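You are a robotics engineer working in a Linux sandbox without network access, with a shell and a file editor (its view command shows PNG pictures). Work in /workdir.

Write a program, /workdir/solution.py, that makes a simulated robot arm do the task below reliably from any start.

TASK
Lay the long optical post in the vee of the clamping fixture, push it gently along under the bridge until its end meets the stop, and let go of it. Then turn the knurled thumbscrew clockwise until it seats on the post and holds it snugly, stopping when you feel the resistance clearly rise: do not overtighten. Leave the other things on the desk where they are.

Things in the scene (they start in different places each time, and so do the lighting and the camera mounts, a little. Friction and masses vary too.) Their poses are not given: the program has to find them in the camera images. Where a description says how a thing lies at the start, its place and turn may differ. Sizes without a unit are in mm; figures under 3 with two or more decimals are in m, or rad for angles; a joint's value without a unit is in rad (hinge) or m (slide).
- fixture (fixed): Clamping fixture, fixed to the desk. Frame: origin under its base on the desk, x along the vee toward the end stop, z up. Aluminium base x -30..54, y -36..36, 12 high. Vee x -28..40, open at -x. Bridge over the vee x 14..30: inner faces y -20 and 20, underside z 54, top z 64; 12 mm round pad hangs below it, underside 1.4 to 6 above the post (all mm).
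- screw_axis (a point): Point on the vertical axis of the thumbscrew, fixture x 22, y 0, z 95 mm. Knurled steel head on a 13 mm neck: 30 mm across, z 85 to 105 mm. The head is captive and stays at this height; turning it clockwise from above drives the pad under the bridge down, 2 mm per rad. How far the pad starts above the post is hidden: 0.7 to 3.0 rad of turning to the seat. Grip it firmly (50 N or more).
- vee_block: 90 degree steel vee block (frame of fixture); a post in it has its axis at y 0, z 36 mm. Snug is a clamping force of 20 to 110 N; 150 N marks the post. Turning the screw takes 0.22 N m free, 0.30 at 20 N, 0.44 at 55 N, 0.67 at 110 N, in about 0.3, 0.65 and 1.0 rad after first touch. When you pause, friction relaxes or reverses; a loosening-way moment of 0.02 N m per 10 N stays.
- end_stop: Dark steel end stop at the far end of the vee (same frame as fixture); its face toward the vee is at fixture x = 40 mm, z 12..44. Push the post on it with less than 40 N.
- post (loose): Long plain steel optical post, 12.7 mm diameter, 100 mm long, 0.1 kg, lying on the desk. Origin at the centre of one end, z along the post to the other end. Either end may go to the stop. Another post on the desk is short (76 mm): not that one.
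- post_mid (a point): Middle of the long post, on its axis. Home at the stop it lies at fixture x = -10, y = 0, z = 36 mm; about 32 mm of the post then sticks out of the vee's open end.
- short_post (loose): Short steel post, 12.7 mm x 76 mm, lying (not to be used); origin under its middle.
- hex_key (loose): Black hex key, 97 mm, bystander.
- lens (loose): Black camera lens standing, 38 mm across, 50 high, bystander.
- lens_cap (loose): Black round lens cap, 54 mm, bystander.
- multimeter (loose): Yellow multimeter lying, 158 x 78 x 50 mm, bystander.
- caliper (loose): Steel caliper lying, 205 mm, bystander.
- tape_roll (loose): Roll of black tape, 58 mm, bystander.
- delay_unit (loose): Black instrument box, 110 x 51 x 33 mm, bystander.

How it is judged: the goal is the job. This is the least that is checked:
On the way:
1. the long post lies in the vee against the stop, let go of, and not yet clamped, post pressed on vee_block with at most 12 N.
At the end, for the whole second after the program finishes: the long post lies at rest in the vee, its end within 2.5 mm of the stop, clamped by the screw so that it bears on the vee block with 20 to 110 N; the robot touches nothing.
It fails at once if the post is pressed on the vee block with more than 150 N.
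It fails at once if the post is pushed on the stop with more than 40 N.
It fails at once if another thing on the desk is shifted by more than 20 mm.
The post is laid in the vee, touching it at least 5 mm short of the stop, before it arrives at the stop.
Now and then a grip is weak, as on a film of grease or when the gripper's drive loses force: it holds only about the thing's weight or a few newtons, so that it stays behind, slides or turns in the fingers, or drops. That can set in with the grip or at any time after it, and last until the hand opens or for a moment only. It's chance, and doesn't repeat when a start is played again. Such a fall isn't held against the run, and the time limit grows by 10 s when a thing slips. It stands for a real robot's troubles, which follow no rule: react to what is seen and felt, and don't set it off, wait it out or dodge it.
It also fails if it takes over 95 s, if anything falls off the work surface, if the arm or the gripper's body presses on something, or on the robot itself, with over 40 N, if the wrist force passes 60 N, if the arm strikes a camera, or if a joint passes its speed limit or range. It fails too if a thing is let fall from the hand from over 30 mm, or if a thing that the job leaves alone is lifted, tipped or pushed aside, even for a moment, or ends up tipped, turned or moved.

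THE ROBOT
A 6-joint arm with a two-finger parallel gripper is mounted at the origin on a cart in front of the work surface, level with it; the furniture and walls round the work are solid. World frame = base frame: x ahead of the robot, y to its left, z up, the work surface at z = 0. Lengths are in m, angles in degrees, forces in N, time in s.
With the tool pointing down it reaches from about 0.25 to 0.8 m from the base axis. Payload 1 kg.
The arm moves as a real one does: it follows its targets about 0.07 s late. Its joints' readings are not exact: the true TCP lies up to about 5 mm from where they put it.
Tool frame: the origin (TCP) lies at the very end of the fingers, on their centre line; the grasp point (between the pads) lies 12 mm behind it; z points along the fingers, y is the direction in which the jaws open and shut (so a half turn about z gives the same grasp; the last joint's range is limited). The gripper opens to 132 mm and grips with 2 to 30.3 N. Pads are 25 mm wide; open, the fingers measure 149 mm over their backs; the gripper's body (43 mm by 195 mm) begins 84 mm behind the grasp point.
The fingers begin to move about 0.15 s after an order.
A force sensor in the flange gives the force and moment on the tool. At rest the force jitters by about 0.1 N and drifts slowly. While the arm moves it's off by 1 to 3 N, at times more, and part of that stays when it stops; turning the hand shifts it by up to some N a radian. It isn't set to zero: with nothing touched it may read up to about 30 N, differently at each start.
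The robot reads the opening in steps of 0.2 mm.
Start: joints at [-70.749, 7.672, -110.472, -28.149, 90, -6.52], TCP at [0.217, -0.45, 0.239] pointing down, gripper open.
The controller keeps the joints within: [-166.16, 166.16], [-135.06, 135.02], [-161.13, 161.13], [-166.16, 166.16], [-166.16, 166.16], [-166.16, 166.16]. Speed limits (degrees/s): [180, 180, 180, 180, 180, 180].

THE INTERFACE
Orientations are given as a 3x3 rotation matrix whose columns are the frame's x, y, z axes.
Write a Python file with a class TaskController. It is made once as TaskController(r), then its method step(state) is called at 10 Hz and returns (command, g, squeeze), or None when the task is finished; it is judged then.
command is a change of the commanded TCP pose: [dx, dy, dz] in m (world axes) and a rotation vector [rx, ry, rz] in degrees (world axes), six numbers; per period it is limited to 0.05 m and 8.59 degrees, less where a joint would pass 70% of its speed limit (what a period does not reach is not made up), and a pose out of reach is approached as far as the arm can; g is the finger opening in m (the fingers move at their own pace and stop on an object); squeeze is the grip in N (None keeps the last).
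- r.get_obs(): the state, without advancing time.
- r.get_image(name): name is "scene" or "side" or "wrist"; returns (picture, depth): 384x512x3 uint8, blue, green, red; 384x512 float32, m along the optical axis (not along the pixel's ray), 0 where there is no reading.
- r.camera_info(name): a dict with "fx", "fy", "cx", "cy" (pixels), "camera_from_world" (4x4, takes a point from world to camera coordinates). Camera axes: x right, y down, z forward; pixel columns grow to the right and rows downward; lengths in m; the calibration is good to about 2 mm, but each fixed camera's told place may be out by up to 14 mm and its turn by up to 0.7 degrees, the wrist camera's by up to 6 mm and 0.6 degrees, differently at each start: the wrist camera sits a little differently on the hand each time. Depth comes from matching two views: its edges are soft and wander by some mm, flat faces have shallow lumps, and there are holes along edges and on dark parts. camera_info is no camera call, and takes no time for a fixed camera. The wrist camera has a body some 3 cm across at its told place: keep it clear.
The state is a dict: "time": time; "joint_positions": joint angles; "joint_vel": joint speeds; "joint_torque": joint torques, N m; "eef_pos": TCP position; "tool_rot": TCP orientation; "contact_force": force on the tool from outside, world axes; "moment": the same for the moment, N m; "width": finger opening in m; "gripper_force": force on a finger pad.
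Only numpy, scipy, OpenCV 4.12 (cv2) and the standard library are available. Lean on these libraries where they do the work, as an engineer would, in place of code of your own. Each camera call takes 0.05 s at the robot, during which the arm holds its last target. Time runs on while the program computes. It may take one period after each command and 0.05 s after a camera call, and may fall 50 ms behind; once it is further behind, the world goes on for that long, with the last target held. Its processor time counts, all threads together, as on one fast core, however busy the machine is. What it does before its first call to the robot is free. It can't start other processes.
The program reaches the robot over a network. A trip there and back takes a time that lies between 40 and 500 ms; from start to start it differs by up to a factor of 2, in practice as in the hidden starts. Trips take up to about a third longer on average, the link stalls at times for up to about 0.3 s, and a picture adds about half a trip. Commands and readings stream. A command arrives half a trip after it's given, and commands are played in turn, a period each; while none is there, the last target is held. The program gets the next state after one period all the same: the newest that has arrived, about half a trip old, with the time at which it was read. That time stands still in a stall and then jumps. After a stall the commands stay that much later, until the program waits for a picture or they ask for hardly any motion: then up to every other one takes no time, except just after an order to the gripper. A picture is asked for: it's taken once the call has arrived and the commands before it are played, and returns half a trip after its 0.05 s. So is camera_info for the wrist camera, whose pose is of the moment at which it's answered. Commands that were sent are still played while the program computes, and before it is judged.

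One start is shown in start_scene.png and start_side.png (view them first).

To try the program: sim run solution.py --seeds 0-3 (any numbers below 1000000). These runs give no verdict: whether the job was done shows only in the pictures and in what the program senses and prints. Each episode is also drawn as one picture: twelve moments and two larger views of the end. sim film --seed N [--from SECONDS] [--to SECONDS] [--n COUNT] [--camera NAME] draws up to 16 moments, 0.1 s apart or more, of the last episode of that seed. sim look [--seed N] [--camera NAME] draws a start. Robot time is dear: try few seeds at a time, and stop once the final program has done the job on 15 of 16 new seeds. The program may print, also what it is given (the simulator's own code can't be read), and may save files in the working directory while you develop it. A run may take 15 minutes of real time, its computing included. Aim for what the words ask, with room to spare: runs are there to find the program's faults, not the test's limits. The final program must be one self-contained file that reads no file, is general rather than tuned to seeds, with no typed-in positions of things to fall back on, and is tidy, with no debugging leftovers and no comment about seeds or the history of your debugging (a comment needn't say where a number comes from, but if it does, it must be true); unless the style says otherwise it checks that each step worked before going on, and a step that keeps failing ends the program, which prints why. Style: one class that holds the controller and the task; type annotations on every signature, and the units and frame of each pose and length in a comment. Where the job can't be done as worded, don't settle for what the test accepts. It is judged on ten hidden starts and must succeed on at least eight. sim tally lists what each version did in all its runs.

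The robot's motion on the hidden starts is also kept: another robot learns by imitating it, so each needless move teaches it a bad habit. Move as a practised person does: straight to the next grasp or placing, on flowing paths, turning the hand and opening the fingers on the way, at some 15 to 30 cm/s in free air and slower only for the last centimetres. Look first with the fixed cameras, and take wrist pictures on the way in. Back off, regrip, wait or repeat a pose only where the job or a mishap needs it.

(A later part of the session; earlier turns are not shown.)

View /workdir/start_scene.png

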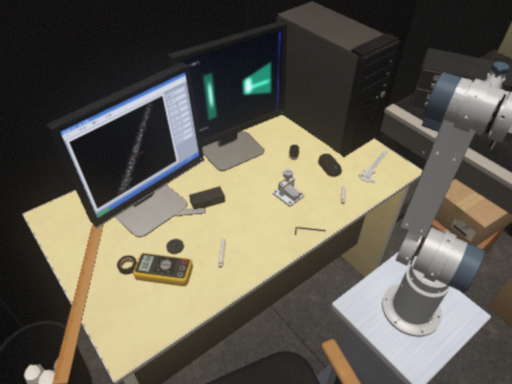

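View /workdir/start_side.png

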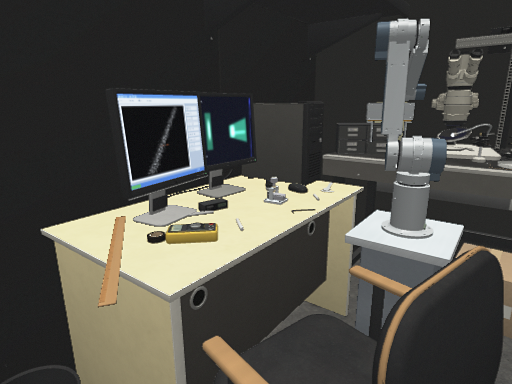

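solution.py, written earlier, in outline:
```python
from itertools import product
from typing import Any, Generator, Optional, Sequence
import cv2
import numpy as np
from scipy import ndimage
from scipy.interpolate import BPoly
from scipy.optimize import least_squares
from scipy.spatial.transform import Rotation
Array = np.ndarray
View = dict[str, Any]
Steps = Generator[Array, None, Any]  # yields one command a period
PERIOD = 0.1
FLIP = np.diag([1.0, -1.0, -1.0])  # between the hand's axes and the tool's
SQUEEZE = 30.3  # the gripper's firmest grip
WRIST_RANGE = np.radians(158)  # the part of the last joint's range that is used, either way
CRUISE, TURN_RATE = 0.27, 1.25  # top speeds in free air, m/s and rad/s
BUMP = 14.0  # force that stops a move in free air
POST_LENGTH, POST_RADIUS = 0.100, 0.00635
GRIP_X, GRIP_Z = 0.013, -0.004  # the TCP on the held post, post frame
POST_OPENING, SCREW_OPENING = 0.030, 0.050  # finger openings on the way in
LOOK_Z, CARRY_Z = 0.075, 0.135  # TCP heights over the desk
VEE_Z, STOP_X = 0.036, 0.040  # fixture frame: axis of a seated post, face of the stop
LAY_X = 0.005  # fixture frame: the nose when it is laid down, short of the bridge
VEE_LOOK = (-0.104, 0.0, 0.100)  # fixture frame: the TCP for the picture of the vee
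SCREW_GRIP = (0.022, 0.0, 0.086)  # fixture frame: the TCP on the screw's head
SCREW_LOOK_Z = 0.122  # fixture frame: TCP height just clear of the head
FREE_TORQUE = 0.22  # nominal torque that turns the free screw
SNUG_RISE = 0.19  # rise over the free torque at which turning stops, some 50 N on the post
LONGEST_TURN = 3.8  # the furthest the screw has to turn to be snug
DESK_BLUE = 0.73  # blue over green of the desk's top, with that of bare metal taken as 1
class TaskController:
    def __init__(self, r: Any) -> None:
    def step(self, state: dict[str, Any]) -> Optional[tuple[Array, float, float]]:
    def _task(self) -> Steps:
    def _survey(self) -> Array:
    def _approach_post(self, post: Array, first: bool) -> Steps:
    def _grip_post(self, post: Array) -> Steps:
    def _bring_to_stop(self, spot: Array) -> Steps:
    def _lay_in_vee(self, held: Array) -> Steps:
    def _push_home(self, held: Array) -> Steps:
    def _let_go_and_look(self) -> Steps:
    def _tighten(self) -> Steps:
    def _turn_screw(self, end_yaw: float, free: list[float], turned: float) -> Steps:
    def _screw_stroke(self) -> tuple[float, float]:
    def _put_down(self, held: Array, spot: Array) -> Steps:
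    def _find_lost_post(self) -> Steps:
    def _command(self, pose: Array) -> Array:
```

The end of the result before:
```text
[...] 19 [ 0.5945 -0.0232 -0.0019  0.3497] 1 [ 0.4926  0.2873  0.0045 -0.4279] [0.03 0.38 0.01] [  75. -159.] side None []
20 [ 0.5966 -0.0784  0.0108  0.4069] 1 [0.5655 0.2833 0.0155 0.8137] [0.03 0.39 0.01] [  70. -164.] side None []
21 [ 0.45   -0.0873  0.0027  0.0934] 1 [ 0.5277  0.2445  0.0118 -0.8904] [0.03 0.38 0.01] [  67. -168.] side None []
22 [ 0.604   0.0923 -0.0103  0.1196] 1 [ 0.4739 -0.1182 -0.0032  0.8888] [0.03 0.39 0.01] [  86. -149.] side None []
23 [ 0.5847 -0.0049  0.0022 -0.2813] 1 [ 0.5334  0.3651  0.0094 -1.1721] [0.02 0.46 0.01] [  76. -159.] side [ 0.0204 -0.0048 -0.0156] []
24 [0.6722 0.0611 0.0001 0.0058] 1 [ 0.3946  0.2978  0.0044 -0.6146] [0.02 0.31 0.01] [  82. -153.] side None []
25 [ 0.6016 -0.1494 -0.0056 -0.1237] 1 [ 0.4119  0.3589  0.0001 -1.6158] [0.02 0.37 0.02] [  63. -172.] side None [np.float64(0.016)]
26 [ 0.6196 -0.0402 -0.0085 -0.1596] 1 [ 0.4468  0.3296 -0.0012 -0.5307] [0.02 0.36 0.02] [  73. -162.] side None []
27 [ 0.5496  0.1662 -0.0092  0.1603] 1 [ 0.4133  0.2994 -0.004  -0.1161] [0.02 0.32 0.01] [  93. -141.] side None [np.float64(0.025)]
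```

View /workdir/pics/o1.png

```bash
cd /workdir; cat > dev/tail.py <<'E'


# ---- development wrapper: logging only
import pickle as _pk, time as _tm, sys as _sys
_Base = TaskController
class TaskController(_Base):
    def __init__(s, r):
        s.log=[]; s.views=[]; s.ev=[]
        get=r.get_image
        class P:
            get_obs=staticmethod(r.get_obs); camera_info=staticmethod(r.camera_info)
            @staticmethod
            def get_image(n):
                s.last=get(n); return s.last
        super().__init__(P)
    def _look(s, cam, calibrate=False):
        v=super()._look(cam, calibrate)
        s.views.append(dict(cam=cam,img=s.last,st=s.state,from_world=v['from_world'],mount=s.mount,told=s.told_mount,fix=s.fixture.copy(),plane=v['plane'],fits=[]))
        return v
    def _fit(s,view,parts,frame,free):
        f,n=super()._fit(view,parts,frame,free)
        kind='fix' if parts is s.fixture_parts else 'post' if parts is s.post_parts else 'hand'
        if kind=='hand': print('mount',((np.linalg.inv(view['hand'])@f)[:3,3]*1000).round(1),n)
        else:
            s.views[-1]['fits'].append((kind,f.copy(),n))
            print(f"{s.state['time']:.1f}",kind,(s._pose_of(f)*[1000,1000,1000,57.3,57.3]).round(1),n)
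        return f,n
    def _post_in_hand(s,v):
        h=super()._post_in_hand(v)
        print('held',None if h is None else (s._pose_of(h)*[1000,1000,1000,57.3,57.3]).round(1)); return h
    def _post_in_vee(s,v):
        h=super()._post_in_vee(v)
        print('nose',None if h is None else round(1000*s._nose_in_vee(h),1)); return h
    def hook(s,out,names): return out
    def step(s,st):
        out=super().step(st)
        g=s.steps;names=[]
        while g is not None and hasattr(g,'gi_code'): names.append(g.gi_code.co_name); g=g.gi_yieldfrom
        out=s.hook(out,names)
        s.log.append(dict(t=st['time'],pose=s.pose.copy(),hand=s._hand(),w=s._wrench(),width=st['width'],gf=st['gripper_force'],names=names[1:],fix=s.fixture.copy(),q=st['joint_positions']))
        if out is None: _pk.dump((s.log,s.views),open(f"/workdir/data/r{st['time']:.2f}_{_tm.time():.0f}.pkl",'wb')); print(f"log r{st['time']:.2f}")
        return out
E
cat > dev/go.sh <<'E'
cd /workdir; cat solution.py dev/tail.py $2 > dev/run.py; sim run dev/run.py --seeds $1
E
cat > dev/show.py <<'E'
import sys;sys.path.insert(0,'.')
import pickle,glob,numpy as np
from solution import TaskController as C
np.set_printoptions(precision=2,suppress=True,linewidth=220,floatmode='fixed')
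log,views=pickle.load(open(sorted(glob.glob(f'data/{sys.argv[1]}*'))[-1],'rb'))
a,b=map(float,sys.argv[2:4]) if len(sys.argv)>2 else (0,99)
S=np.array([1000,1000,1000,57.3,57.3])
for l in log:
    if a<=l['t']<=b:
        Fi=np.linalg.inv(l['fix']);m=C._pose_of(Fi@l['hand'])*S;c=C._pose_of(Fi@C._frame(l['pose']))*S
        print(f"{l['t']:5.2f}",'/'.join(n[1:7] for n in l['names'][-2:]).ljust(13),' '.join(f'{x:6.1f}' for x in c),'|',' '.join(f'{x:6.1f}' for x in m),'|',' '.join(f'{x:5.1f}' for x in l['w'][:3]),' '.join(f'{x:5.2f}' for x in l['w'][3:]),f"| {l['width']*1000:.1f} {l['gf']:.0f}")
E
bash dev/go.sh 0-1
```

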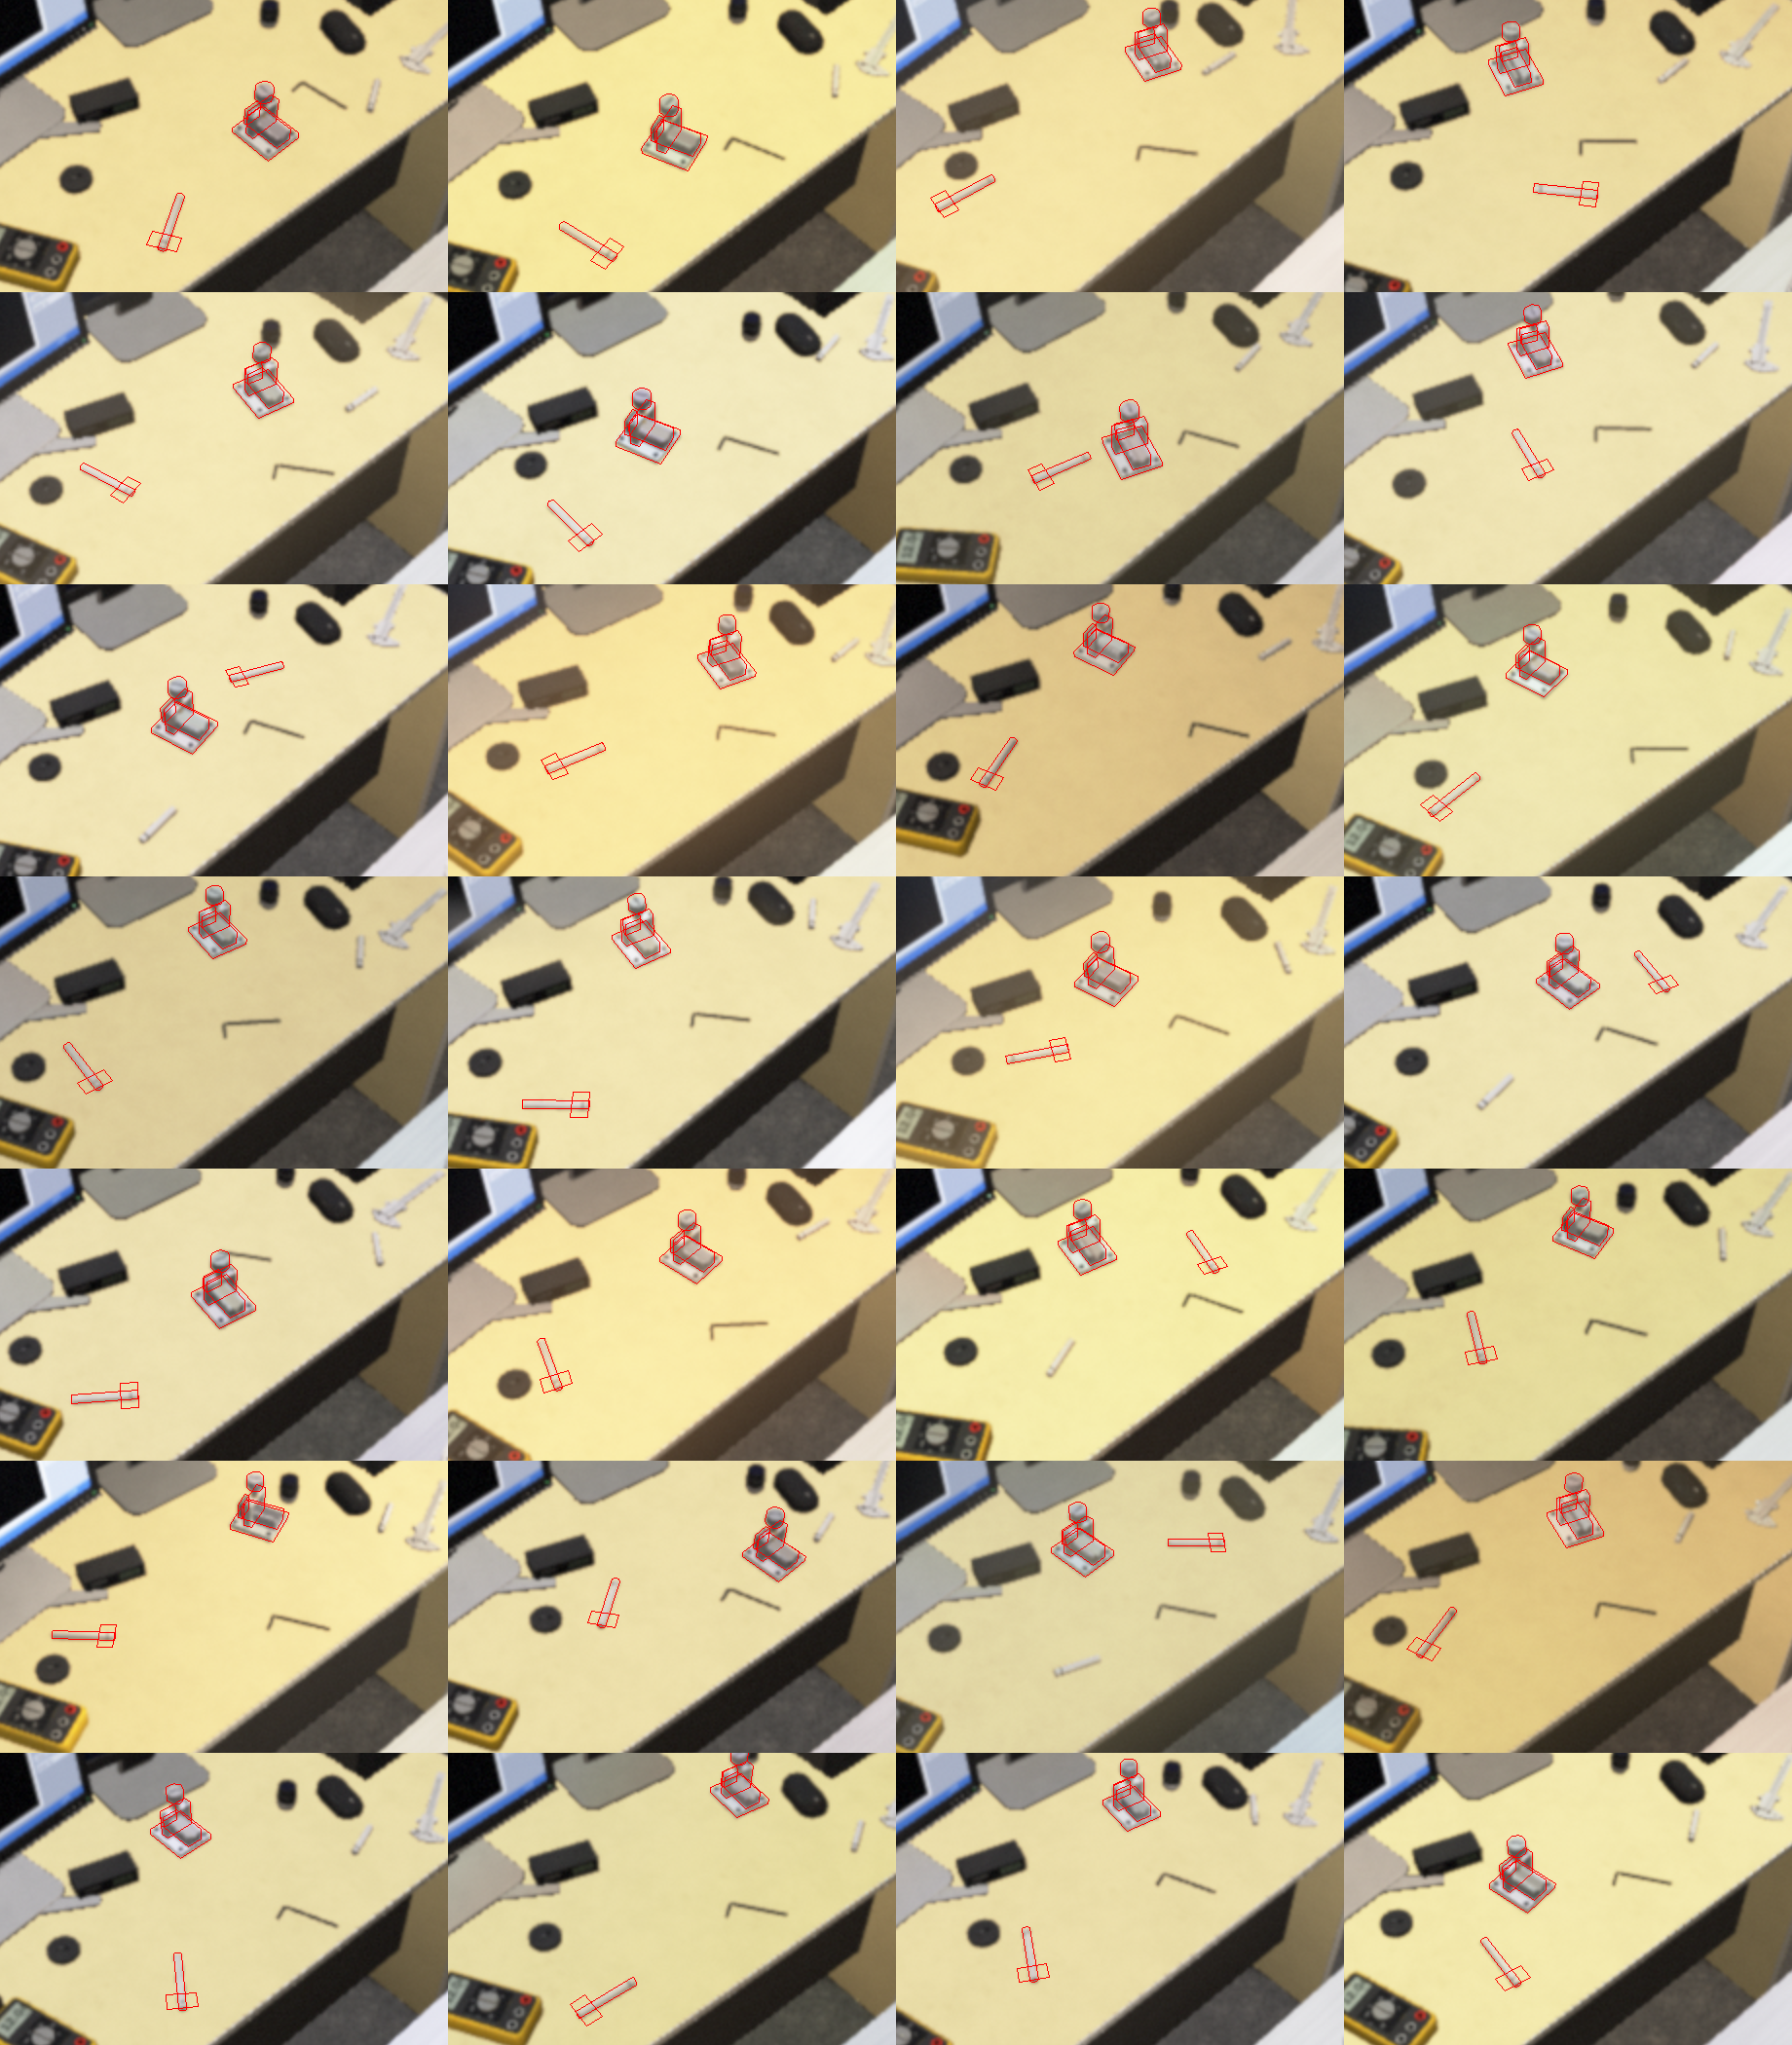

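```text
seed 0: ran (40.98 s, 0.49 s of it while the program computed)
  peaks (forces smoothed over 0.04 s; joint_speed as a share of its limit): {'wrist_N': 33.93, 'joint_speed': 0.43}
  printed:
    0.1 fix [557.7 -86.3 -13.  -20.1  -0. ] 118
    mount [-4.2 -1.5  0.8] 584
    4.7 post [573.3 394.8  12.6 -97.8   0.7] 384
    9.2 fix [566.2 -72.3   3.7 -19.   -0. ] 294
    9.2 post [455.4 -41.1 109.9 -19.5   3.8] 303
    held [-11.9  -0.4   6.2   0.6   4. ]
    The post has slipped in the fingers; putting it down.
    nose None
    14.1 post [573.7 395.3  12.1 -97.6   0.7] 363
    nose None
    18.1 post [574.2 395.6  12.1 -97.4   0.7] 367
    22.9 fix [566.5 -72.3   4.1 -19.   -0. ] 283
    22.9 post [456.  -34.6 109.2 -18.6   1.9] 306
    held [-12.9  -0.2   4.6   0.3   2.1]
    30.7 fix [564.5 -73.4   4.5 -18.9  -0. ] 400
    30.7 post [507.6 -53.9  40.5 -18.9  -0. ] 115
    nose 39.8
    Snug at 0.39 N m, 0.20 over free turning, after 3.8 rad.
    log r39.49
seed 1: ran (21.43 s, 0.35 s of it while the program computed)
  peaks (forces smoothed over 0.04 s; joint_speed as a share of its limit): {'wrist_N': 30.57, 'joint_speed': 0.38}
  printed:
    0.2 fix [495.5 127.4  -4.6  23.   -0. ] 118
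    mount [-3.4  4.7 -1.1] 379
    4.3 post [393.3 339.1  11.9  14.8   0. ] 366
    8.3 fix [489.4 126.1   4.4  18.4  -0. ] 281
    8.3 post [383.1  77.6 111.5  23.5   2.8] 292
    held [-11.9  -0.8   4.8   0.7   3.1]
    15.1 fix [489.3 125.9   5.3  19.   -0. ] 446
    15.1 post [432.6 106.9  41.3  19.   -0. ] 107
    nose 40.2
    Giving up: the hand is obstructed while turning the screw
    log r20.02
seed 0 drawn, picture: /workdir/pics/film_32_0.png
seed 1 drawn, picture: /workdir/pics/film_32_1.png
2 run
```

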